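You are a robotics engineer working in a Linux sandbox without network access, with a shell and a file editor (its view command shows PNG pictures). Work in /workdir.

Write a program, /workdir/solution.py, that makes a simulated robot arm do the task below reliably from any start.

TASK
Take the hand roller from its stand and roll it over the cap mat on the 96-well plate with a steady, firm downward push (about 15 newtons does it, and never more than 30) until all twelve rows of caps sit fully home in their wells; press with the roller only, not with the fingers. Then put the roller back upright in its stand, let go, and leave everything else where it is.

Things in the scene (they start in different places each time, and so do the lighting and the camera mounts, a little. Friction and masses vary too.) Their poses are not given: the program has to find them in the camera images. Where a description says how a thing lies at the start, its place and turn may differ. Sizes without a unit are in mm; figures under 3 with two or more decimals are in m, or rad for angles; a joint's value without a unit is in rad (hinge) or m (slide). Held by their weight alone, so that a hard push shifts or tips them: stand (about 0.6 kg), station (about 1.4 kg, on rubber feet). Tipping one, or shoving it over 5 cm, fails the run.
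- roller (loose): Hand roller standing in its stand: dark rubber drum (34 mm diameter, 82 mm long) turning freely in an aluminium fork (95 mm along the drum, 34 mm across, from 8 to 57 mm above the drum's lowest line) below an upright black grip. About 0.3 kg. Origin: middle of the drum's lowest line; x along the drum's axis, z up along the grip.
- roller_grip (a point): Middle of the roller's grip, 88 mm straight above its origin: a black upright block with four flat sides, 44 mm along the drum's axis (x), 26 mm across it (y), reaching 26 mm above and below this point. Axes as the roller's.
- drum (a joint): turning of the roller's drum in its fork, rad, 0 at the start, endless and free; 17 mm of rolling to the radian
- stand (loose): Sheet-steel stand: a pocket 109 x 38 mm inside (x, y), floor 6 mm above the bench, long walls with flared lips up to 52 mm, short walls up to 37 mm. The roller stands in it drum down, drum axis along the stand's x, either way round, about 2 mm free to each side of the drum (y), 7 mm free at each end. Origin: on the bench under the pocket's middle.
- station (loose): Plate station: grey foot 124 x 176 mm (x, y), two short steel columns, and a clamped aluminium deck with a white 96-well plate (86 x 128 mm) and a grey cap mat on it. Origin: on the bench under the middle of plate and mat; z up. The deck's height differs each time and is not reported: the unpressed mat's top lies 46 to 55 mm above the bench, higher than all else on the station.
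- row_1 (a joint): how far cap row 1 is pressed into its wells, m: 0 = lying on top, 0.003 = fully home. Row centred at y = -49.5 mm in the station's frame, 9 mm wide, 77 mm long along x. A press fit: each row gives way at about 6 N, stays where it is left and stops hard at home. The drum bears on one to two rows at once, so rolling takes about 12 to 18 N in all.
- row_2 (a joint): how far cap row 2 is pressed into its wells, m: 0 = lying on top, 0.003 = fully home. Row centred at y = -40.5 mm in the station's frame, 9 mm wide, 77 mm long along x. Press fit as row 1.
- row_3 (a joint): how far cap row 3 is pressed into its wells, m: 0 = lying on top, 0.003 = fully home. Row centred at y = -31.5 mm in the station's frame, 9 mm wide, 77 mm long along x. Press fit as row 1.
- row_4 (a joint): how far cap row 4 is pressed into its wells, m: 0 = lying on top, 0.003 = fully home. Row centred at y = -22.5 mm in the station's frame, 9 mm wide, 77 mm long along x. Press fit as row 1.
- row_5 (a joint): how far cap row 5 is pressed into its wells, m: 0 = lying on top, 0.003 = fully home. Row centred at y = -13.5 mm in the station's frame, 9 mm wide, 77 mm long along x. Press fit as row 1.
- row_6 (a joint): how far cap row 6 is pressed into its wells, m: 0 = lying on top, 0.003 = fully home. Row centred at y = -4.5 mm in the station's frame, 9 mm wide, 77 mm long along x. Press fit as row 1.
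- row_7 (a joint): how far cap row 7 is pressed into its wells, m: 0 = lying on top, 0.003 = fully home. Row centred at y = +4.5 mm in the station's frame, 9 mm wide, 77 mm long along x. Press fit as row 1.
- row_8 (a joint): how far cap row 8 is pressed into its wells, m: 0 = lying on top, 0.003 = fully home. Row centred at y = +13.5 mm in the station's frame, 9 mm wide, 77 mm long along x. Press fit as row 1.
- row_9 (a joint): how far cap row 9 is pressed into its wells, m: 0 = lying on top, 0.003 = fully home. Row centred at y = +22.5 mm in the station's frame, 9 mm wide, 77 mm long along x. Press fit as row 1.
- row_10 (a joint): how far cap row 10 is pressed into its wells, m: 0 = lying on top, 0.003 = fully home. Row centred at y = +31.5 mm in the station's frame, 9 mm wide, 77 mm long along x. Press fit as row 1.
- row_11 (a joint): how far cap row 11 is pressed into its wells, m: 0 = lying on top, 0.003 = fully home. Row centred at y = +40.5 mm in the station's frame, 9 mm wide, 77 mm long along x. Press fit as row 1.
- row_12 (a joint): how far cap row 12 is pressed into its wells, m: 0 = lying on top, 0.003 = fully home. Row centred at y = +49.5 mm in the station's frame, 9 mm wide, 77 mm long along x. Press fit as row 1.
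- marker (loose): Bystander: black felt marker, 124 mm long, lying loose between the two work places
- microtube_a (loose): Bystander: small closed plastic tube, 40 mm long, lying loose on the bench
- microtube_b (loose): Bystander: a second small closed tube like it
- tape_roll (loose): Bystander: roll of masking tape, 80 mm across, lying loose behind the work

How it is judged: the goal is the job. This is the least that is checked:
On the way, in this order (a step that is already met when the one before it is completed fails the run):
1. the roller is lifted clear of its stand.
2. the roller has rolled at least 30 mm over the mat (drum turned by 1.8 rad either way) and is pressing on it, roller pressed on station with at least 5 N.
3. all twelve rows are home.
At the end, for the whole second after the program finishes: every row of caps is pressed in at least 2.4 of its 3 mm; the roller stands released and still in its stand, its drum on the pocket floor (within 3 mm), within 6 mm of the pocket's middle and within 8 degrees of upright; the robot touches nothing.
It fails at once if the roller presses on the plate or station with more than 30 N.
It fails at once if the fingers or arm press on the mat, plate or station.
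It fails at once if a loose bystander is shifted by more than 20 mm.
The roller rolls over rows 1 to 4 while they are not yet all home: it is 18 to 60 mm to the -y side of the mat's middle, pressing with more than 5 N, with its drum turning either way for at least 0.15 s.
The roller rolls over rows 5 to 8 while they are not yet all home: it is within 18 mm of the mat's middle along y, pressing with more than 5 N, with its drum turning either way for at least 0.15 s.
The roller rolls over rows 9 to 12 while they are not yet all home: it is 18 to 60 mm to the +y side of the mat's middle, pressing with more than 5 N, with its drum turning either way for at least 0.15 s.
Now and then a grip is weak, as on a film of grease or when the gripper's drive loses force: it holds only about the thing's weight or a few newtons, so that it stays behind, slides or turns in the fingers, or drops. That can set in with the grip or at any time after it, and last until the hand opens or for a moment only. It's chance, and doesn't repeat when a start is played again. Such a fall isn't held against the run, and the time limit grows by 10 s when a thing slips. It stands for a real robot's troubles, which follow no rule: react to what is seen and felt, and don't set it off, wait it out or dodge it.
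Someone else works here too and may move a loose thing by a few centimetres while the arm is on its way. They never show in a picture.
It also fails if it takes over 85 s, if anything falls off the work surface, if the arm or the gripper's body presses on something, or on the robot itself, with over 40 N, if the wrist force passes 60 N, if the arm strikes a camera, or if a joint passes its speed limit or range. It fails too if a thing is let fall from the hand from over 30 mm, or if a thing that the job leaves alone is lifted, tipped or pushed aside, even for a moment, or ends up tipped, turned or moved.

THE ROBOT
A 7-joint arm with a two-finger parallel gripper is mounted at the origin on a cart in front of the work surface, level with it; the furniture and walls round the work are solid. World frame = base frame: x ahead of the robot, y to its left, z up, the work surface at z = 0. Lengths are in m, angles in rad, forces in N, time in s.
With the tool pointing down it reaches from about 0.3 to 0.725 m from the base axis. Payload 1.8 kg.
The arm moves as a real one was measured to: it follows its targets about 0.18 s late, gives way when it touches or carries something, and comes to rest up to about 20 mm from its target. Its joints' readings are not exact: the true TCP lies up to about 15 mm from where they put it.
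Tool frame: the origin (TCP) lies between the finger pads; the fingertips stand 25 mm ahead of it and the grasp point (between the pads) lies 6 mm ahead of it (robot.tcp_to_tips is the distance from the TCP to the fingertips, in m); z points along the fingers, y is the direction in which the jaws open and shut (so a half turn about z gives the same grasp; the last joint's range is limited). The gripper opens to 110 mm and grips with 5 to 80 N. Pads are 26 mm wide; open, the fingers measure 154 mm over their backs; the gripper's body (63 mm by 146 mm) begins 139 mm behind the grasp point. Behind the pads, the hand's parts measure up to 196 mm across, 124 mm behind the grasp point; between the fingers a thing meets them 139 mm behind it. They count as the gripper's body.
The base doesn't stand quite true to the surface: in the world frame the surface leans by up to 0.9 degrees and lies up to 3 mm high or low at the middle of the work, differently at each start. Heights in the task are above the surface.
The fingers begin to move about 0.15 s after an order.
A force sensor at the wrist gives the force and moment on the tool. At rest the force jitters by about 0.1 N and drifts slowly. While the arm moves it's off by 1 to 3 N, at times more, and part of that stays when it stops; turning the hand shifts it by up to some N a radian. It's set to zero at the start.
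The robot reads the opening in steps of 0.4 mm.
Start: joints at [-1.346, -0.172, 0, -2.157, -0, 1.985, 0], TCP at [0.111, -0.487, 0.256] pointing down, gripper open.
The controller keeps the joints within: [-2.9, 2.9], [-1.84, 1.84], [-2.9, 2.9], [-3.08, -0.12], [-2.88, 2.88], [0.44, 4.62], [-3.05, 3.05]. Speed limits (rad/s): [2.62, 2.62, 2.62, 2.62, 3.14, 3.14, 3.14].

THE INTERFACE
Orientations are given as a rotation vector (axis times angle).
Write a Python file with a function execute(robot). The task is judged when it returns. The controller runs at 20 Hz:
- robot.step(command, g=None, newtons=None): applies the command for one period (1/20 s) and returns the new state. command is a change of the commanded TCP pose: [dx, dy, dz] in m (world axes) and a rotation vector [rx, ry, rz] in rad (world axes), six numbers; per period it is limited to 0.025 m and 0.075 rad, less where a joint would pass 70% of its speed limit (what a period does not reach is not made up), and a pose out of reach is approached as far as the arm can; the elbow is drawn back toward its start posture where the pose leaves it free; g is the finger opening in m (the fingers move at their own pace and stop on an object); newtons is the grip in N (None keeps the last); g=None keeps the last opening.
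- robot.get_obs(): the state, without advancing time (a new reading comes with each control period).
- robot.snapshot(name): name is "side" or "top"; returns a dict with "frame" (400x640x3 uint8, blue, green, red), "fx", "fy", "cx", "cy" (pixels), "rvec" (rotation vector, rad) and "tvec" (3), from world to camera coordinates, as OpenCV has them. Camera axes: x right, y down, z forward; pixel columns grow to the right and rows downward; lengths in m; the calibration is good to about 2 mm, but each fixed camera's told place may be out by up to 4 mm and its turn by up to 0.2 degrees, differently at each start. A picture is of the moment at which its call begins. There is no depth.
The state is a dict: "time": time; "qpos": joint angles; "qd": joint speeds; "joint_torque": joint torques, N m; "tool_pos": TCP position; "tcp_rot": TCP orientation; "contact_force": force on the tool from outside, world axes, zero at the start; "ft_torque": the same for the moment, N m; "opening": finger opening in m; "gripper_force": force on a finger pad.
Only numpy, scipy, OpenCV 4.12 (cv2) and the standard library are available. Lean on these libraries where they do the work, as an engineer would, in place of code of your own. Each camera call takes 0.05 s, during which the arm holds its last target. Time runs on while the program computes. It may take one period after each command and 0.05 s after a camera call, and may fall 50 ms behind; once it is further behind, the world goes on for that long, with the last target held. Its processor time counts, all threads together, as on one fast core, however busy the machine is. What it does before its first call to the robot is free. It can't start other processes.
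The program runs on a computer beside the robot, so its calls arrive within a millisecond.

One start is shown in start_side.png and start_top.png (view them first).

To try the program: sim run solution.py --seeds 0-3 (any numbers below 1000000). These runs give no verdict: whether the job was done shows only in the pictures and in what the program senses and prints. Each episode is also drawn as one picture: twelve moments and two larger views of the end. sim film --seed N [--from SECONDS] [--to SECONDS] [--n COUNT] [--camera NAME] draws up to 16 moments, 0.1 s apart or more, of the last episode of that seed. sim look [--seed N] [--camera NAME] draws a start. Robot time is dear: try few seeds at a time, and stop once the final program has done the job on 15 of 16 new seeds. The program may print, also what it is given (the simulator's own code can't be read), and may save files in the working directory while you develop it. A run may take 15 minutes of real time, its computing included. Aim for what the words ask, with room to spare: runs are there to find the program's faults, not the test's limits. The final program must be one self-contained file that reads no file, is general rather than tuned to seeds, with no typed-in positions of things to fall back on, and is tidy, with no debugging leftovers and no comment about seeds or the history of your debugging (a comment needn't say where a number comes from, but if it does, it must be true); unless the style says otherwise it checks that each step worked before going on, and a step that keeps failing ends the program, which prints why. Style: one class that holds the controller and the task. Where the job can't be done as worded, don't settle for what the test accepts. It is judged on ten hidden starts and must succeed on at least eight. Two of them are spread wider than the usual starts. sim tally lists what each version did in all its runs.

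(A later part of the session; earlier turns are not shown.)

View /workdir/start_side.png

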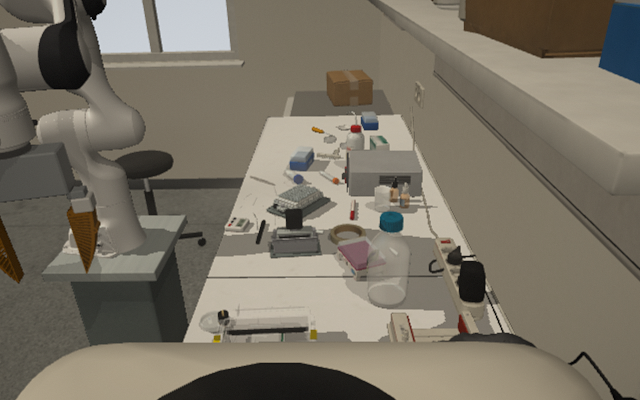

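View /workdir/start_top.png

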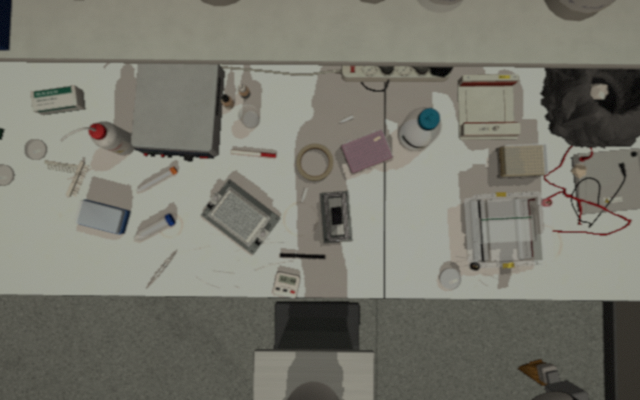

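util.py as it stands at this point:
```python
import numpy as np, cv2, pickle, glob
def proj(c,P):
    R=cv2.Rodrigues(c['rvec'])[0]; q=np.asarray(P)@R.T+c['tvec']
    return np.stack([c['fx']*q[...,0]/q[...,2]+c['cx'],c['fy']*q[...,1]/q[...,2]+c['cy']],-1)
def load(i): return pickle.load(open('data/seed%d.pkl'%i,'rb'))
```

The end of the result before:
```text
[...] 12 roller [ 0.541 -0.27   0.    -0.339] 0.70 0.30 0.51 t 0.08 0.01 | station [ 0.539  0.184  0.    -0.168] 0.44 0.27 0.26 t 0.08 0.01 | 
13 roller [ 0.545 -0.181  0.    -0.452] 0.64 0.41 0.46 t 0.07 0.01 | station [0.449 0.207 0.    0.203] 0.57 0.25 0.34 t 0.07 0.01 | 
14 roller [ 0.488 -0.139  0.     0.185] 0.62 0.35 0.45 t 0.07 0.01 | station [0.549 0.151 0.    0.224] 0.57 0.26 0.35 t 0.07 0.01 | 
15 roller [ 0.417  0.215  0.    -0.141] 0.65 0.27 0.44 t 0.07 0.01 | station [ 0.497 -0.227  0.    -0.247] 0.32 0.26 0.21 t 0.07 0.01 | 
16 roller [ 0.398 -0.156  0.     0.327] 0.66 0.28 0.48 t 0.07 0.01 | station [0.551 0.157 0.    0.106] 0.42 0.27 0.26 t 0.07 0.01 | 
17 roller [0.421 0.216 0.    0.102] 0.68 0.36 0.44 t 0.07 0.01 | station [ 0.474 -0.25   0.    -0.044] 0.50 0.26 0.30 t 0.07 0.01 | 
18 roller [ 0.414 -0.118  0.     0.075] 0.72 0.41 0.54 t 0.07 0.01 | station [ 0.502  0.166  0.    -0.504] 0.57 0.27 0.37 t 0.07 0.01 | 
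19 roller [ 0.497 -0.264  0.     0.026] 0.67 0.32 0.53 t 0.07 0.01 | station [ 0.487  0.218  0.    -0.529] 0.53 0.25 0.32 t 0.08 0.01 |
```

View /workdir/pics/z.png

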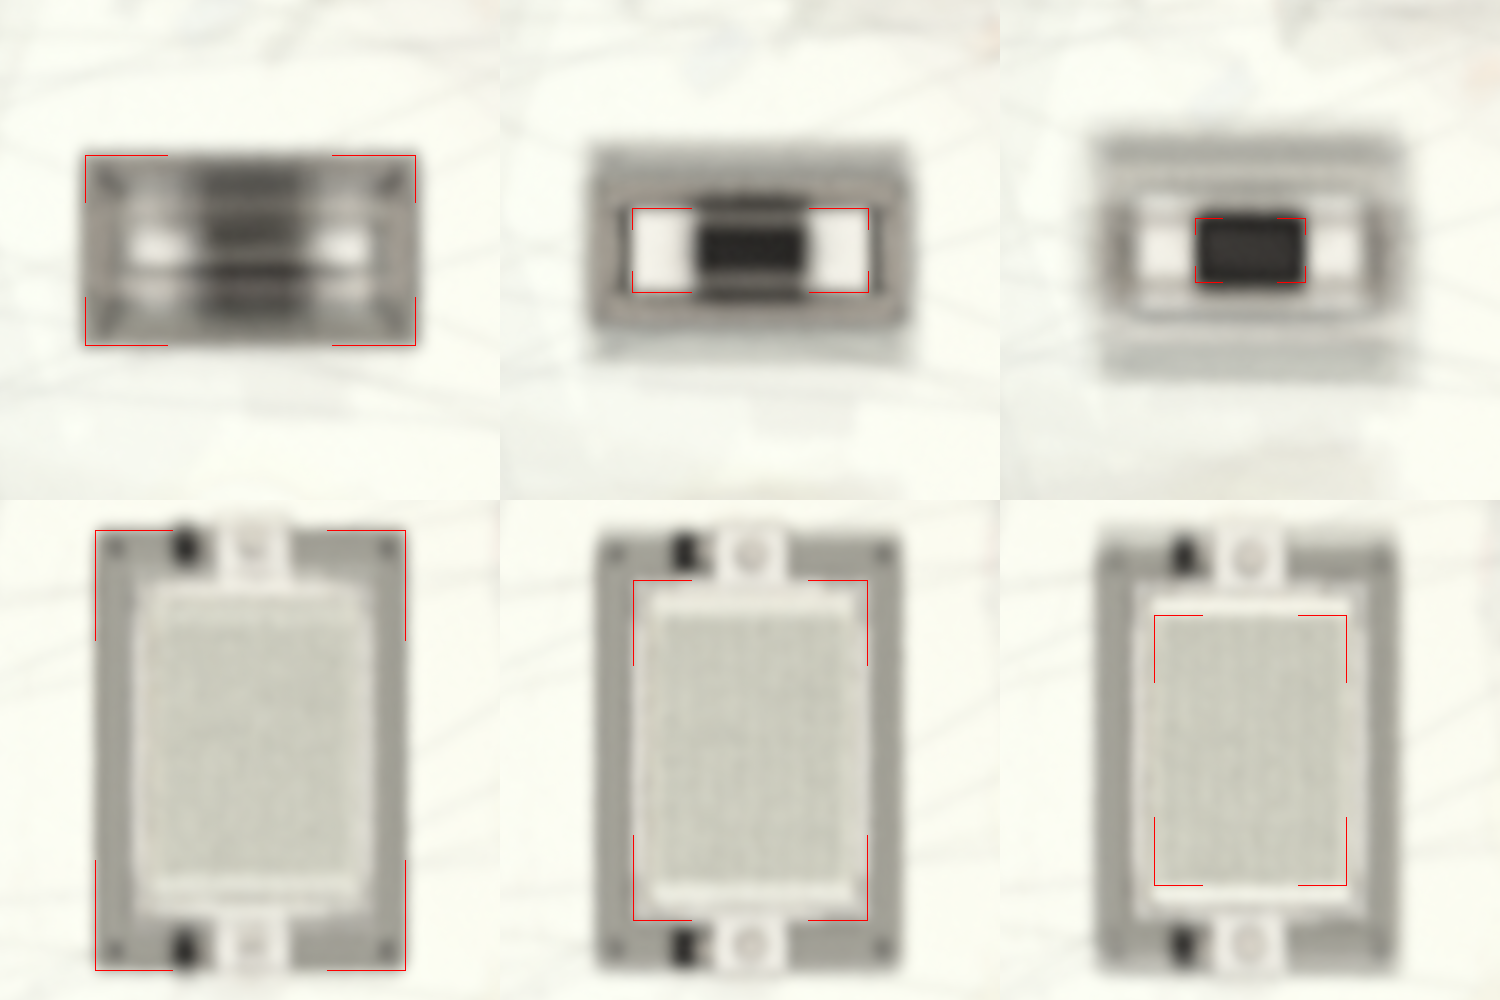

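```bash
cd /workdir; cat > vis2.py <<'E'
import cv2, numpy as np
from scipy.ndimage import map_coordinates
from scipy.optimize import minimize
from scipy.spatial import ConvexHull
from scipy.spatial.transform import Rotation as Rot

def box(sx, sy, z0, z1):
    return np.array([[x*sx/2, y*sy/2, z] for x in (-1,1) for y in (-1,1) for z in (z0,z1)])/1e3
def project(pic, pts):
    q = np.asarray(pts) @ cv2.Rodrigues(pic["rvec"])[0].T + pic["tvec"]
    return q[..., :2] / q[..., 2:] * [pic["fx"], pic["fy"]] + [pic["cx"], pic["cy"]]
def yawrot(a): return Rot.from_rotvec([0,0,a])
def draw(pic,parts,pose,r=45,S=6,R=None):
    R=R or yawrot(pose[3])
    u,v=project(pic,pose[:3]+[0,0,.04]).astype(int)
    im=pic['frame'][v-r:v+r,u-r:u+r].astype(float);im=(255*(im/im.max())**.7).astype(np.uint8)
    im=cv2.resize(im,None,fx=S,fy=S,interpolation=cv2.INTER_CUBIC)
    for P in parts:
        uv=(project(pic,R.apply(P)+pose[:3])-[u-r,v-r]+.5)*S-.5
        cv2.polylines(im,[cv2.convexHull(uv.astype(np.int32))],True,(0,0,255),1)
    return im
E
cat > t2.py <<'E'
from util import *
from vis2 import *
res=pickle.load(open('data/res.pkl','rb'))
A=[box(132,76,0,6),box(113,42,6,44),box(113,54,52,52),box(95,34,59,63),box(44,26,68,120)]
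B=[box(124,176,2,10),box(77,108,50,50)]
a=np.hstack([draw(load(i)[0]['side'],A,res[i,'roller'],S=5) for i in(19,5,9,13)])
b=np.hstack([draw(load(i)[0]['side'],B,res[i,'station'],S=5) for i in(0,2,6,15)])
cv2.imwrite('pics/z.png',np.vstack([a,b]))
E
python3 t2.py
```

View /workdir/pics/z.png

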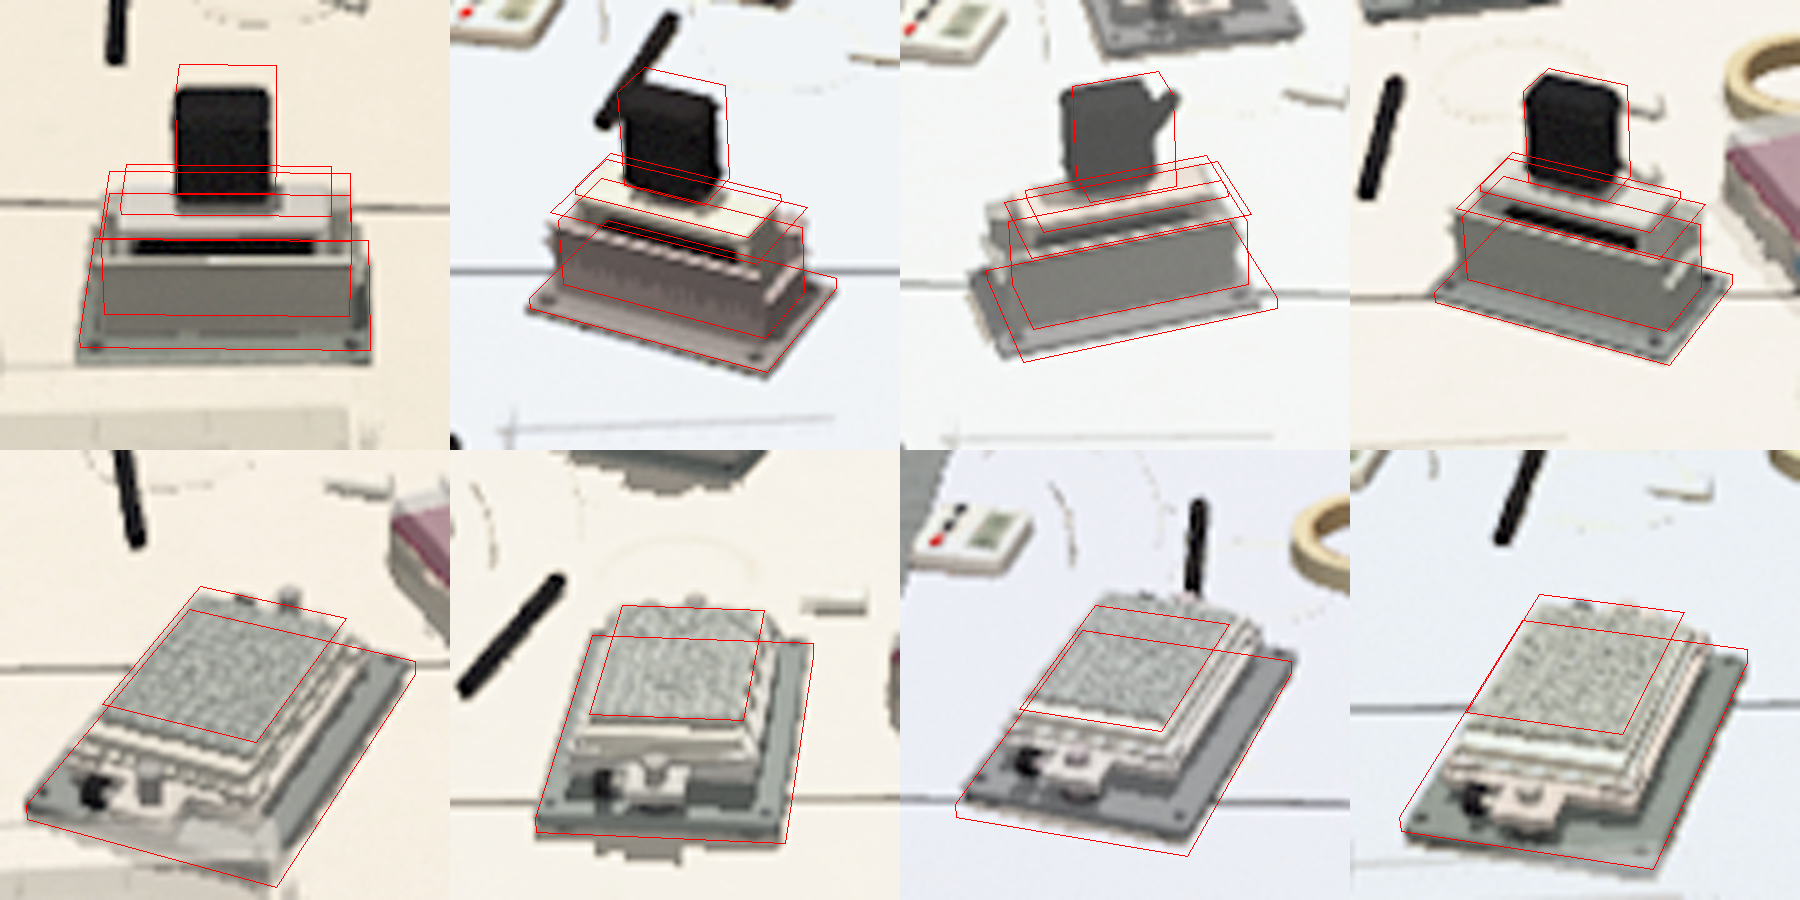

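```bash
cd /workdir; cat > solution.py <<'E'
"""Seal a 96-well plate: fetch the hand roller, roll the cap mat home, put the roller back."""
from collections import deque

import cv2
import numpy as np
from scipy.spatial.transform import Rotation as Rot

DT = 0.05
UP = np.array([0.0, 0.0, 1.0])
DOWN = Rot.from_rotvec([np.pi, 0, 0])

# Flat rectangles for the search from above: size x, size y, height (mm), +1 if darker inside.
STAND_PLAN = [(132, 76, 4, 1)]
ROLLER_PLAN = [(95, 34, 63, -1), (44, 26, 118, 1)]
STATION_PLAN = [(124, 176, 9, 1), (94, 136, 34, -1), (77, 108, 50, 1)]

POCKET_FLOOR = 0.006
GRIP_WIDTH = 0.026
GRASP_HEIGHT = 0.092      # TCP above the drum's lowest line
MAT_TOP = 0.055           # the highest the mat can lie
STROKE = 0.054            # rolled to either side of the mat's middle
OPEN = 0.110
GRIP_FORCE = 60.0
PRESS_FORCE = 16.0


def box(sx, sy, z0, z1):
    """Corners (m) of an upright box that is given in mm."""
    return np.array([[i * sx / 2, j * sy / 2, z] for i in (-1, 1) for j in (-1, 1) for z in (z0, z1)]) / 1e3


# Convex parts, each hiding those before it: corners, +1 darker than round it, -1 brighter, 0 unknown.
STAND = [(box(132, 76, 0, 6), 1), (np.vstack([box(113, 42, 6, 6), box(113, 54, 52, 52)]), 1)]
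FULL_STAND = STAND + [(box(95, 34, 59, 63), 0), (box(43, 24, 68, 119), 1)]
FULL_STAND_TOP = [(box(132, 76, 0, 6), 1), (box(95, 34, 63, 63), -1), (box(44, 26, 68, 119), 1)]
STATION = [(box(124, 176, 2, 10), 1), (box(30, 180, 25, 35), 0), (box(94, 136, 25, 45), 0), (box(77, 108, 50, 50), 1)]
STATION_TOP = [(box(124, 176, 4, 10), 1), (box(94, 136, 34, 34), -1), (box(77, 108, 50, 50), 1)]


def turn(yaw):
    return Rot.from_rotvec([0.0, 0.0, yaw])


def project(pic, points):
    q = np.asarray(points) @ cv2.Rodrigues(pic["rvec"])[0].T + pic["tvec"]
    return q[..., :2] / q[..., 2:] * [pic["fx"], pic["fy"]] + [pic["cx"], pic["cy"]]


def sample(image, uv):
    return cv2.remap(image, uv.astype(np.float32), None, cv2.INTER_LINEAR, borderMode=cv2.BORDER_REPLICATE)


class PlateSealer:
    def __init__(self, robot):
        self.robot = robot
        self.obs = robot.get_obs()
        self.pos = self.obs["tool_pos"].copy()
        self.rot = Rot.from_rotvec(self.obs["tcp_rot"])
        self.sent = (self.pos.copy(), self.rot)
        self.past = deque([self.sent] * 5, maxlen=5)
        self.trim = np.zeros(6)
        self.jaw = OPEN
        self.zero = np.zeros(3)
        self.offset = np.zeros(3)

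    def say(self, text):
        print(f"[{self.obs['time']:5.1f} s] {text}")

    # ---------------------------------------------------------------- vision

    def look(self, name):
        pic = self.robot.snapshot(name)
        pic["log"] = np.log(pic["frame"].mean(2, dtype=np.float32) + 25)
        return pic

    @staticmethod
    def search(pic, plan):
        cell, pad = 0.003, 40
        xs = np.arange(0.30 - pad * cell, 0.76 + pad * cell, cell)
        ys = np.arange(-0.45 - pad * cell, 0.45 + pad * cell, cell)
        x, y = np.meshgrid(xs, ys, indexing="ij")
        rows, cols = len(xs) - 2 * pad, len(ys) - 2 * pad
        slopes = []
        for _, _, height, sign in plan:
            flat = sample(pic["log"], project(pic, np.dstack([x, y, np.full_like(x, height / 1e3)])))
            slope = np.array(np.gradient(cv2.GaussianBlur(flat, (0, 0), 0.7)))
            slopes.append(sign * slope / (np.hypot(*slope) + 0.015))
        best = (-1.0, None)
        for yaw in np.radians(np.arange(-90, 90, 4)):
            axes = turn(yaw).as_matrix().T[:2, :2].astype(np.float32)
            score = np.ones((rows, cols), np.float32)
            for size, slope in zip(plan, slopes):
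                total = np.zeros_like(score)
                for k in (0, 1):
                    across = slope[0] * axes[k, 0] + slope[1] * axes[k, 1]
                    for side, signed in ((1, across), (-1, -across)):
                        for t in np.linspace(-0.4, 0.4, 6):
                            spot = side * axes[k] * size[k] / 2 + t * axes[1 - k] * size[1 - k]
                            i, j = np.rint(pad + spot / 1e3 / cell).astype(int)
                            total += signed[i:i + rows, j:j + cols]
                score *= np.maximum(total / 24, 0)
            i, j = np.unravel_index(score.argmax(), score.shape)
            if score[i, j] > best[0]:
                best = (score[i, j], np.array([xs[i + pad], ys[j + pad], 0.0, yaw]))
        return best[1], best[0] ** (1 / len(plan))

    @staticmethod
    def outline(pic, parts, pos, rot):
        """Points on the parts' visible outlines, with the picture's directions in which it brightens."""
        seen = [project(pic, rot.apply(corners) + pos).astype(np.float32) for corners, _ in parts]
        points, normals = [], []
        for k, (corners, sign) in enumerate(parts):
            if not sign:
                continue
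            covers = [cv2.convexHull(uv) for uv in seen[k + 1:]]
            hull = cv2.convexHull(seen[k], returnPoints=False).ravel()
            for a, b in zip(hull, np.roll(hull, -1)):
                edge = seen[k][b] - seen[k][a]
                length = np.hypot(*edge)
                count = int(length / 1.5)
                for t in (np.arange(count) + 0.5) / max(count, 1):
                    uv = seen[k][a] + t * edge
                    if all(cv2.pointPolygonTest(c, (float(uv[0]), float(uv[1])), True) < -0.7 for c in covers):
                        points.append(corners[a] + t * (corners[b] - corners[a]))
                        normals.append(sign * np.array([edge[1], -edge[0]]) / length)
        return np.array(points), np.array(normals)

    def fit(self, pic, parts, pos, rot, shifts, spin=None, soft=0.25):
        """Best pose near (pos, rot) and its score."""
        points, normals = self.outline(pic, parts, pos, rot)
        shifts = np.array(shifts, float)
        reach = np.linalg.norm(shifts, axis=1)
        steps = [np.linspace(-1, 1, 2 * int(np.ceil(r / 0.003)) + 1) for r in reach]
        spin = np.zeros(3) if spin is None else np.array(spin, float)
        steps.append(np.linspace(-1, 1, 2 * int(np.ceil(np.linalg.norm(spin) / 0.06)) + 1))
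        for _ in range(4):
            grid = np.stack(np.meshgrid(*steps[:-1], indexing="ij"), -1).reshape(-1, len(shifts))
            places = pos + grid @ shifts
            best = (-np.inf,)
            for s in steps[-1]:
                turned = Rot.from_rotvec(s * spin) * rot
                uv = project(pic, turned.apply(points) + places[:, None])
                rise = sample(pic["log"], uv + normals) - sample(pic["log"], uv - normals)
                score = (rise / (np.abs(rise) + soft)).mean(1)
                if score.max() > best[0]:
                    best = (score.max(), places[score.argmax()], turned)
            score, pos, rot = best
            steps = [np.linspace(-1, 1, 5) * (s[1] - s[0]) * 0.7 if len(s) > 1 else s for s in steps]
        return pos, rot, score

    def locate(self, plan, from_top, from_side):
        top, side = self.look("top"), self.look("side")
        pose, score = self.search(top, plan)
        pos, rot, _ = self.fit(top, from_top, pose[:3], turn(pose[3]), [[0.004, 0, 0], [0, 0.004, 0]], 0.06 * UP)
        pos2, _, s2 = self.fit(side, from_side, pos, rot, [[0.018, 0, 0], [0, 0, 0.018]])
        self.say(f"located {pos.round(4)} {pos2.round(4)} {rot.as_rotvec()[2]:.3f} {score:.2f} {s2:.2f}")
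        return pos2, rot

    def finger(self, side, opening):
        """Corners, in the tool frame, of the lower part of a finger."""
        return np.array([[i * 0.011, side * (opening / 2 + t), z] for i in (-1, 1)
                         for z, thick in ((0.025, 0.004), (-0.045, 0.033)) for t in (0, thick)])

    def sight_hand(self, pic, along):
        tcp, rot = self.obs["tool_pos"] + self.offset, Rot.from_rotvec(self.obs["tcp_rot"])
        fine, half, reach = 4, 40, 12
        corner = project(pic, tcp).astype(int) - half
        shape = np.zeros((2 * half * fine,) * 2, np.uint8)
        for side in (-1, 1):
            uv = project(pic, rot.apply(self.finger(side, self.obs["opening"])) + tcp) - corner
            cv2.fillConvexPoly(shape, cv2.convexHull((((uv + 0.5) * fine - 0.5) * 16).astype(np.int32)), 1, shift=4)
        rim = cv2.dilate(shape, np.ones((6 * fine + 1,) * 2, np.uint8)) - shape
        rim[np.flipud(np.cumsum(np.flipud(shape), 0)) > 0] = 0
        size = 2 * (half + reach)
        patch = cv2.getRectSubPix(pic["frame"], (size, size), tuple(corner + half - 0.5), patchType=cv2.CV_32F) + 1
        chroma = patch[..., 2] - patch[..., 0] * np.median(patch[..., 2] / patch[..., 0])
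        orange = chroma > 0.3 * patch[..., 2]
        level = np.median(chroma[orange])
        colour = cv2.resize(np.clip(chroma / level, 0, 1), None, fx=fine, fy=fine)
        match = cv2.matchTemplate(2 * colour - 1, shape.astype(np.float32) - rim, cv2.TM_CCORR) / (shape.sum() + rim.sum())
        _, score, _, spot = cv2.minMaxLoc(match)
        shift = np.array(spot) / fine - reach
        along = np.array(along, float)
        jac = (project(pic, tcp + 1e-3 * along) - project(pic, tcp)).T / 1e-3
        self.offset = self.offset + np.linalg.pinv(jac) @ shift @ along
        self.say(f"hand offset {(self.offset * 1e3).round(1)} score {score:.2f} level {level:.0f}")

    # ---------------------------------------------------------------- motion

    @property
    def force(self):
        return self.obs["contact_force"] - self.zero

    def error(self, pos, rot):
        return np.r_[pos - self.obs["tool_pos"], (rot * Rot.from_rotvec(self.obs["tcp_rot"]).inv()).as_rotvec()]

    def tick(self, hold_z=True):
        self.past.append((self.pos.copy(), self.rot))
        (first, first_rot), (last, last_rot) = self.past[0], self.past[-1]
        pace = np.linalg.norm(last - first) / 0.02 + (last_rot * first_rot.inv()).magnitude() / 0.08
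        gain = 0.14 / (1 + pace ** 2) * np.array([1, 1, hold_z, 1, 1, 1])
        limit = np.array([0.03] * 3 + [0.08] * 3)
        self.trim = np.clip(self.trim + gain * self.error(*self.past[1]), -limit, limit)
        pos, rot = self.pos + self.trim[:3], Rot.from_rotvec(self.trim[3:]) * self.rot
        command = np.r_[pos - self.sent[0], (rot * self.sent[1].inv()).as_rotvec()]
        self.obs = self.robot.step(command, self.jaw, GRIP_FORCE)
        self.sent = (pos, rot)

    def wait(self, seconds):
        for _ in range(round(seconds / DT)):
            self.tick()

    def move(self, pos, rot=None, speed=0.25):
        start, start_rot = self.pos.copy(), self.rot
        spin = np.zeros(3) if rot is None else (rot * start_rot.inv()).as_rotvec()
        span = np.linalg.norm(pos - start)
        count = int(np.ceil(max(span / speed, np.linalg.norm(spin) / 0.8, 2.2 * np.sqrt(span), 0.2) / DT))
        for s in (1 - np.cos(np.linspace(0, np.pi, count + 1)[1:])) / 2:
            self.pos, self.rot = start + s * (pos - start), Rot.from_rotvec(s * spin) * start_rot
            self.tick()

    def settle(self, tolerance=0.001, seconds=1.5):
        for k in range(round(seconds / DT)):
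            self.tick()
            error = self.error(self.pos, self.rot)
            if k >= 4 and np.linalg.norm(error[:3]) < tolerance and np.linalg.norm(error[3:]) < 10 * tolerance:
                break

    def tare(self):
        readings = []
        for _ in range(4):
            self.tick()
            readings.append(self.obs["contact_force"])
        self.zero = np.mean(readings, 0)

    def lower(self, z, speed, limit):
        while self.pos[2] > z:
            self.pos[2] -= speed * DT
            self.tick()
            if self.force[2] > limit:
                return True
        return False

    # ---------------------------------------------------------------- task

    def close_centred(self):
        across = self.rot.apply([0, 1, 0])
        self.jaw = 0.075
        self.wait(0.5)
        self.tare()
        while self.obs["opening"] > GRIP_WIDTH + 0.002 and self.jaw > 0.015:
            push = self.force @ across
            if abs(push) > 0.8:
                self.pos += across * np.clip(push * 0.0006, -0.0015, 0.0015)
            else:
                self.jaw -= 0.0014
            self.tick()

    def pick(self):
        pos, rot = self.stand
        grasp = pos + (POCKET_FLOOR + GRASP_HEIGHT) * UP
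        self.move(grasp + 0.11 * UP, rot * DOWN)
        self.settle(0.003)
        self.look("top")
        self.sight_hand(self.look("side"), np.eye(3))
        self.move(grasp - self.offset + 0.012 * UP)
        self.settle(0.0015)
        self.sight_hand(self.look("side"), np.eye(3))
        self.move(grasp - self.offset + 0.008 * UP)
        self.settle()
        self.close_centred()
        self.jaw = 0.034
        self.wait(0.3)
        across = rot.apply([0, 1, 0])
        self.offset += across * ((grasp - self.obs["tool_pos"] - self.offset) @ across)
        self.sight_hand(self.look("side"), [rot.apply([1, 0, 0]), UP])
        self.move(grasp - self.offset)
        self.settle()
        self.sight_hand(self.look("side"), [rot.apply([1, 0, 0]), UP])
        self.tare()
        self.jaw = 0.0
        self.wait(0.6)
        self.seat = self.obs["tool_pos"].copy()
        self.say(f"grasp {self.force.round(1)} {self.obs['opening']:.4f} {self.obs['gripper_force']:.0f}")
        self.look("side")
        self.move(self.pos + 0.02 * UP)
        self.wait(0.3)
        self.say(f"lift {self.force.round(1)}")
        self.look("side")
        self.move(self.pos + 0.06 * UP)
        self.wait(0.3)
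        self.say(f"lift {self.force.round(1)}")
        self.look("side")

    def press(self):
        pos, rot = self.station
        along = rot.apply([0, 1, 0])
        start = pos - STROKE * along + (MAT_TOP + GRASP_HEIGHT) * UP
        self.move(start - self.offset + 0.03 * UP, rot * DOWN)
        self.settle(0.002)
        self.look("top")
        self.sight_hand(self.look("side"), [[1, 0, 0], UP])
        self.move(start - self.offset + 0.008 * UP)
        self.settle()
        self.tare()
        self.lower(self.pos[2] - 0.035, 0.012, 3.0)
        self.say(f"touch {self.obs['tool_pos'] + self.offset - start}")
        self.look("side")
        for direction, ticks in ((0, 25), (1, 72), (0, 6), (-1, 72), (0, 6)):
            for _ in range(ticks):
                self.pos += direction * along * 2 * STROKE / 72
                self.pos[2] += np.clip((self.force[2] - PRESS_FORCE) * 0.00008, -0.0008, 0.002)
                self.tick(hold_z=False)
            self.look("side")
        self.move(np.r_[self.pos[:2], self.obs["tool_pos"][2] + 0.002])
        self.move(self.pos + 0.02 * UP)
        self.wait(0.3)
        self.say(f"lift {self.force.round(1)}")
        self.look("top")
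        self.look("side")

    def put_back(self):
        self.move(np.r_[self.pos[:2], self.seat[2] + 0.08])
        self.move(self.seat + 0.075 * UP, self.stand[1] * DOWN)
        self.settle()
        self.look("top")
        self.look("side")
        self.tare()
        self.lower(self.seat[2] - 0.008, 0.03, 5.0)
        self.say(f"seat {self.obs['tool_pos'] - self.seat} {self.force.round(1)}")
        self.pos = self.obs["tool_pos"].copy()
        self.wait(0.3)
        self.look("side")
        self.jaw = 0.07
        self.wait(0.7)
        self.move(self.pos + 0.11 * UP)
        self.wait(0.3)
        self.look("side")

    def run(self):
        self.stand = self.locate(STAND_PLAN + ROLLER_PLAN, FULL_STAND_TOP, FULL_STAND)
        self.station = self.locate(STATION_PLAN, STATION_TOP, STATION)
        self.pick()
        self.press()
        self.put_back()


def execute(robot):
    PlateSealer(robot).run()
E
cat > rec_tail.py <<'E'


_execute = execute
def execute(robot):
    import pickle, time, sys
    class Rec:
        tcp_to_tips = robot.tcp_to_tips
        log = []; pics = []
        def get_obs(s): return robot.get_obs()
        def step(s, c, g=None, newtons=None):
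            o = robot.step(c, g, newtons); f = sys._getframe(1); me = f.f_locals.get('self'); st = []
            while f and len(st) < 5: st.append(f.f_code.co_name); f = f.f_back
            s.log.append(dict(o, g=g, ref=me.pos.copy(), trim=me.trim.copy(), zero=me.zero.copy(), st=st)); return o
        def snapshot(s, n):
            o = robot.get_obs(); p = robot.snapshot(n); f = sys._getframe(2); me = f.f_locals.get('self')
            s.pics.append((n, o, dict(p), f.f_code.co_name, {k: v for k, v in vars(me).items() if k in ('stand', 'station', 'held')}, me.offset.copy())); return p
    r = Rec(); tag = time.time_ns(); print('REC', tag)
    try: _execute(r)
    finally: pickle.dump((r.log, r.pics), open('data/r_%d.pkl' % tag, 'wb'))
E
cat > go.sh <<'E'
#!/bin/bash
cat solution.py rec_tail.py > dev.py
sim run dev.py --seeds $1 > last.log; cat last.log >> all.log
awk '/^seed [0-9]+: /{s=$2; gsub(":","",s)} /REC [0-9]+/{system("mv data/r_"$2".pkl data/run"s".pkl")}' last.log
grep -v REC last.log
E
chmod +x go.sh
cat > t3.py <<'E'
from util import *
from solution import *
class Fake:
    def __init__(s,i): s.d=load(i)[0]
    def snapshot(s,n): return dict(s.d[n])
    def get_obs(s): return dict(time=0,tool_pos=np.zeros(3),tcp_rot=np.zeros(3))
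import time
for i in range(20):
    p=PlateSealer(Fake(i));t=time.time()
    p.locate(STAND_PLAN + ROLLER_PLAN, FULL_STAND_TOP, FULL_STAND);p.locate(STATION_PLAN, STATION_TOP, STATION)
print(time.time()-t)
E
python3 t3.py | paste - -
```

```text
[  0.0 s] located [0.4942 0.2467 0.    ] [0.4887 0.2467 0.0018] 0.200 0.78 0.52	[  0.0 s] located [ 0.5358 -0.2513  0.    ] [ 0.533  -0.2513  0.0024] -0.423 0.74 0.38
[  0.0 s] located [ 0.4888 -0.2585  0.    ] [ 0.4933 -0.2585 -0.0061] -0.084 0.80 0.54	[  0.0 s] located [0.5666 0.2155 0.    ] [ 0.571   0.2155 -0.0054] 0.058 0.68 0.60
[  0.0 s] located [0.4898 0.2182 0.    ] [ 0.4829  0.2182 -0.0036] -0.395 0.80 0.46	[  0.0 s] located [ 0.5113 -0.1318  0.    ] [ 0.5083 -0.1318 -0.0054] -0.086 0.65 0.43
[  0.0 s] located [ 0.4182 -0.1617  0.    ] [ 0.4212 -0.1617 -0.0082] -0.307 0.79 0.61	[  0.0 s] located [0.551  0.1596 0.    ] [ 0.5535  0.1596 -0.006 ] -0.052 0.67 0.57
[  0.0 s] located [0.6086 0.1844 0.    ] [ 0.6109  0.1844 -0.0018] -0.300 0.78 0.60	[  0.0 s] located [ 0.5244 -0.2596  0.    ] [ 0.5284 -0.2596 -0.0018] -0.206 0.44 0.38
[  0.0 s] located [ 0.4598 -0.2129  0.    ] [ 0.4594 -0.2129 -0.0042] -0.405 0.81 0.65	[  0.0 s] located [0.4653 0.1867 0.    ] [0.4628 0.1867 0.0045] -0.335 0.43 0.59
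[  0.0 s] located [0.4942 0.2958 0.    ] [0.4992 0.2958 0.0042] -0.151 0.74 0.65	[  0.0 s] located [0.5036 0.3409 0.    ] [0.5026 0.3409 0.0038] -0.151 0.28 0.29
[  0.0 s] located [ 0.4811 -0.2817  0.    ] [ 0.4754 -0.2817 -0.0053] 0.288 0.78 0.40	[  0.0 s] located [0.5432 0.1267 0.    ] [ 5.389e-01  1.267e-01 -2.000e-04] -0.333 0.52 0.51
[  0.0 s] located [0.5195 0.2383 0.    ] [ 0.5225  0.2383 -0.0075] -0.118 0.77 0.47	[  0.0 s] located [ 0.4857 -0.0969  0.    ] [ 0.488  -0.0969 -0.0085] 0.136 0.49 0.42
[  0.0 s] located [ 0.4603 -0.1877  0.    ] [ 4.515e-01 -1.877e-01  4.000e-04] 0.379 0.73 0.59	[  0.0 s] located [0.4664 0.1498 0.    ] [0.4541 0.1498 0.0005] 0.273 0.49 0.51
[  0.0 s] located [0.5379 0.2495 0.    ] [0.5359 0.2495 0.0058] 0.302 0.79 0.49	[  0.0 s] located [ 0.4824 -0.1282  0.    ] [ 0.4813 -0.1282  0.0039] -0.435 0.67 0.46
[  0.0 s] located [0.382  0.2686 0.    ] [0.3859 0.2686 0.0005] -0.331 0.81 0.41	[  0.0 s] located [ 0.4539 -0.1492  0.    ] [ 0.454  -0.1492 -0.0081] -0.560 0.57 0.38
[  0.0 s] located [ 0.5418 -0.2722  0.    ] [ 0.5396 -0.2722  0.0006] -0.352 0.79 0.65	[  0.0 s] located [0.5392 0.1841 0.    ] [ 0.5307  0.1841 -0.0043] -0.167 0.56 0.46
[  0.0 s] located [ 0.545  -0.1815  0.    ] [ 0.5422 -0.1815  0.0006] -0.459 0.71 0.63	[  0.0 s] located [0.4492 0.2069 0.    ] [0.4455 0.2069 0.001 ] 0.198 0.73 0.53
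[  0.0 s] located [ 0.4888 -0.1405  0.    ] [ 0.4858 -0.1405 -0.0064] 0.196 0.68 0.55	[  0.0 s] located [0.5489 0.1512 0.    ] [ 0.55    0.1512 -0.0065] 0.228 0.66 0.62
[  0.0 s] located [0.4175 0.2171 0.    ] [ 0.4185  0.2171 -0.0036] -0.140 0.77 0.63	[  0.0 s] located [ 0.4973 -0.2269  0.    ] [ 0.4966 -0.2269 -0.0085] -0.244 0.26 0.52
[  0.0 s] located [ 0.398  -0.1568  0.    ] [ 0.3998 -0.1568  0.0021] 0.324 0.73 0.61	[  0.0 s] located [0.5508 0.1576 0.    ] [ 5.531e-01  1.576e-01 -2.000e-04] 0.112 0.54 0.53
[  0.0 s] located [0.4202 0.2179 0.    ] [ 0.4204  0.2179 -0.0041] 0.102 0.79 0.60	[  0.0 s] located [ 0.4736 -0.2501  0.    ] [ 0.474  -0.2501 -0.0081] -0.051 0.63 0.43
[  0.0 s] located [ 0.4145 -0.1184  0.    ] [ 0.4093 -0.1184 -0.0024] 0.076 0.80 0.56	[  0.0 s] located [0.5025 0.1661 0.    ] [0.4986 0.1661 0.0049] -0.500 0.69 0.59
[  0.0 s] located [ 0.4974 -0.2661  0.    ] [ 0.4944 -0.2661 -0.0098] 0.033 0.74 0.56	[  0.0 s] located [0.487  0.2185 0.    ] [ 0.4826  0.2185 -0.0041] -0.526 0.67 0.56
0.21107959747314453
```

```bash
cd /workdir; python3 - <<'E'
s=open('solution.py').read()
s=s.replace('''# Flat rectangles for the search from above: size x, size y, height (mm), +1 if darker inside.
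STAND_PLAN = [(132, 76, 4, 1)]
ROLLER_PLAN = [(95, 34, 63, -1), (44, 26, 118, 1)]
STATION_PLAN = [(124, 176, 9, 1), (94, 136, 34, -1), (77, 108, 50, 1)]
''','''# Flat rectangles for the search from above: size x, y and middle x, y, z (mm), weight (+ if darker inside).
STAND_PLAN = [(132, 76, 0, 0, 4, 1)]
ROLLER_PLAN = [(95, 34, 0, 0, 63, -1), (44, 26, 0, 0, 118, 1)]
STATION_PLAN = [(124, 176, 0, 0, 9, 1), (94, 136, 0, 0, 34, -1), (77, 108, 0, 0, 50, 1),
                (10, 14, -26, 80, 32, 0.5), (10, 14, -26, -80, 32, 0.5)]
''')
a=s.index("        for _, _, height, sign in plan:");b=s.index("    @staticmethod\n    def outline")
s=s[:a]+'''        for *_, height, weight in plan:
            flat = sample(pic["log"], project(pic, np.dstack([x, y, np.full_like(x, height / 1e3)])))
            slope = np.array(np.gradient(cv2.GaussianBlur(flat, (0, 0), 0.7)))
            slopes.append(weight * slope / (np.hypot(*slope) + 0.015))
        best = (-np.inf, None)
        for yaw in np.radians(np.arange(-180, 180, 5)):
            axes = turn(yaw).as_matrix().T[:2, :2].astype(np.float32)
            score = np.zeros((rows, cols), np.float32)
            for rect, slope in zip(plan, slopes):
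                for k in (0, 1):
                    across = slope[0] * axes[k, 0] + slope[1] * axes[k, 1]
                    for side, signed in ((1, across), (-1, -across)):
                        for t in np.linspace(-0.4, 0.4, 6):
                            spot = rect[2:4] @ axes + side * axes[k] * rect[k] / 2 + t * axes[1 - k] * rect[1 - k]
                            i, j = np.rint(pad + spot / 1e3 / cell).astype(int)
                            score += signed[i:i + rows, j:j + cols]
            i, j = np.unravel_index(score.argmax(), score.shape)
            if score[i, j] > best[0]:
                best = (score[i, j], np.array([xs[i + pad], ys[j + pad], 0.0, (yaw + np.pi / 2) % np.pi - np.pi / 2]))
        return best[1], best[0] / 24 / sum(abs(rect[5]) for rect in plan)

'''+s[b:]
open('solution.py','w').write(s)
E
python3 t3.py | paste - - | cut -c 95-; ./go.sh 0-1
```

```text
ted [ 0.5357 -0.2514  0.    ] [ 0.5329 -0.2514  0.0026] -0.423 0.76 0.38
s] located [0.5666 0.2155 0.    ] [ 0.571   0.2155 -0.0054] 0.059 0.71 0.60
located [ 0.5113 -0.1318  0.    ] [ 0.5083 -0.1318 -0.0054] -0.087 0.68 0.42
s] located [0.551  0.1596 0.    ] [ 0.5538  0.1596 -0.0059] -0.056 0.70 0.57
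located [ 0.5245 -0.2597  0.    ] [ 0.5284 -0.2597 -0.0018] -0.206 0.55 0.38
s] located [0.4653 0.1868 0.    ] [0.4627 0.1868 0.0045] -0.338 0.59 0.59
ated [ 0.4448 -0.1271  0.    ] [ 0.4477 -0.1271  0.0068] -0.285 0.50 0.58
] located [0.5432 0.1267 0.    ] [ 5.388e-01  1.267e-01 -1.000e-04] -0.335 0.64 0.51
located [ 0.4857 -0.0969  0.    ] [ 0.4881 -0.0969 -0.0086] 0.136 0.56 0.42
	[  0.0 s] located [0.4664 0.1498 0.    ] [4.543e-01 1.498e-01 4.000e-04] 0.275 0.62 0.51
ted [ 0.4825 -0.1282  0.    ] [ 0.4813 -0.1282  0.004 ] -0.434 0.71 0.46
ated [ 0.4539 -0.1492  0.    ] [ 0.454  -0.1492 -0.0081] -0.560 0.62 0.38
s] located [0.5392 0.1841 0.    ] [ 0.5307  0.1841 -0.0043] -0.167 0.63 0.46
3	[  0.0 s] located [0.4492 0.2069 0.    ] [0.4455 0.2069 0.001 ] 0.198 0.73 0.53
] located [0.549  0.1511 0.    ] [ 0.5499  0.1511 -0.0064] 0.233 0.70 0.62
located [ 0.4973 -0.2269  0.    ] [ 0.4966 -0.2269 -0.0084] -0.248 0.49 0.52
] located [0.5508 0.1576 0.    ] [ 5.532e-01  1.576e-01 -4.000e-04] 0.111 0.60 0.53
ocated [ 0.4737 -0.2501  0.    ] [ 0.474  -0.2501 -0.0081] -0.051 0.65 0.43
] located [0.5023 0.166  0.    ] [0.4987 0.166  0.0053] -0.500 0.71 0.59
] located [0.4871 0.2185 0.    ] [ 0.4829  0.2185 -0.0043] -0.526 0.70 0.56

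seed 0: ran (43.14 s, 0.34 s of it while the program computed)
  peaks (forces smoothed over 0.04 s; joint_speed as a share of its limit): {'wrist_N': 22.69, 'joint_speed': 0.29}
  printed:
    [  0.0 s] located [0.4942 0.2467 0.    ] [0.4886 0.2467 0.0016] 0.205 0.78 0.52
    [  0.0 s] located [ 0.5357 -0.2514  0.    ] [ 0.5329 -0.2514  0.0026] -0.423 0.76 0.38
    [  5.1 s] hand offset [-8.6 -1.1 -1.9] score 0.85 level 64
    [  7.4 s] hand offset [-8.6 -0.8 -1.2] score 0.76 level 66
    [ 11.9 s] hand offset [-7.1 -0.  -2.2] score 0.83 level 65
    [ 13.7 s] hand offset [-6.3  0.1 -2.3] score 0.82 level 65
    [ 14.5 s] grasp [-0.  -0.5  0.5] 0.0239 60
    [ 15.2 s] lift [ 1.  -0.3 -4. ]
    [ 16.1 s] lift [-0.   0.  -2.5]
    [ 19.9 s] hand offset [-5.1  0.1  3.2] score 0.63 level 69
    [ 23.1 s] touch [-0.00096837  0.00033862 -0.00744216]
    [ 33.5 s] lift [-0.   0.6 -0.3]
    [ 39.7 s] seat [0.00086454 0.00039898 0.03070284] [-0.6 -0.3  5.3]
seed 1: ran (42.34 s, 0.34 s of it while the program computed)
  peaks (forces smoothed over 0.04 s; joint_speed as a share of its limit): {'wrist_N': 18.28, 'joint_speed': 0.19}
  printed:
    [  0.0 s] located [ 0.4888 -0.2587  0.    ] [ 0.4933 -0.2587 -0.0061] -0.085 0.80 0.54
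    [  0.0 s] located [0.5666 0.2155 0.    ] [ 0.571   0.2155 -0.0054] 0.059 0.71 0.60
    [  3.8 s] hand offset [ 1.6 -0.7 -1.5] score 0.74 level 86
    [  6.1 s] hand offset [ 0.5 -0.1 -0.5] score 0.70 level 87
    [ 11.0 s] hand offset [-2.8  7.  -8.3] score 0.63 level 80
    [ 12.8 s] hand offset [-2.9  7.  -9.7] score 0.61 level 80
    [ 13.6 s] grasp [-0.2  0.  -0.2] 0.0235 60
    [ 14.3 s] lift [-0.4 -0.1 -2.4]
    [ 15.2 s] lift [-0.1  0.3 -3. ]
    [ 18.5 s] hand offset [-2.8  7.  -7.3] score 0.80 level 78
    [ 21.6 s] touch [-3.72833248e-04  1.66486413e-05 -2.91368011e-03]
    [ 32.0 s] lift [ 2.  -0.9  2.3]
    [ 38.9 s] seat [ 0.00048891 -0.00052844 -0.00535389] [ 0.8 -0.2  2. ]
seed 0 drawn, picture: /workdir/pics/film_23_0.png
seed 1 drawn, picture: /workdir/pics/film_23_1.png
2 run
```

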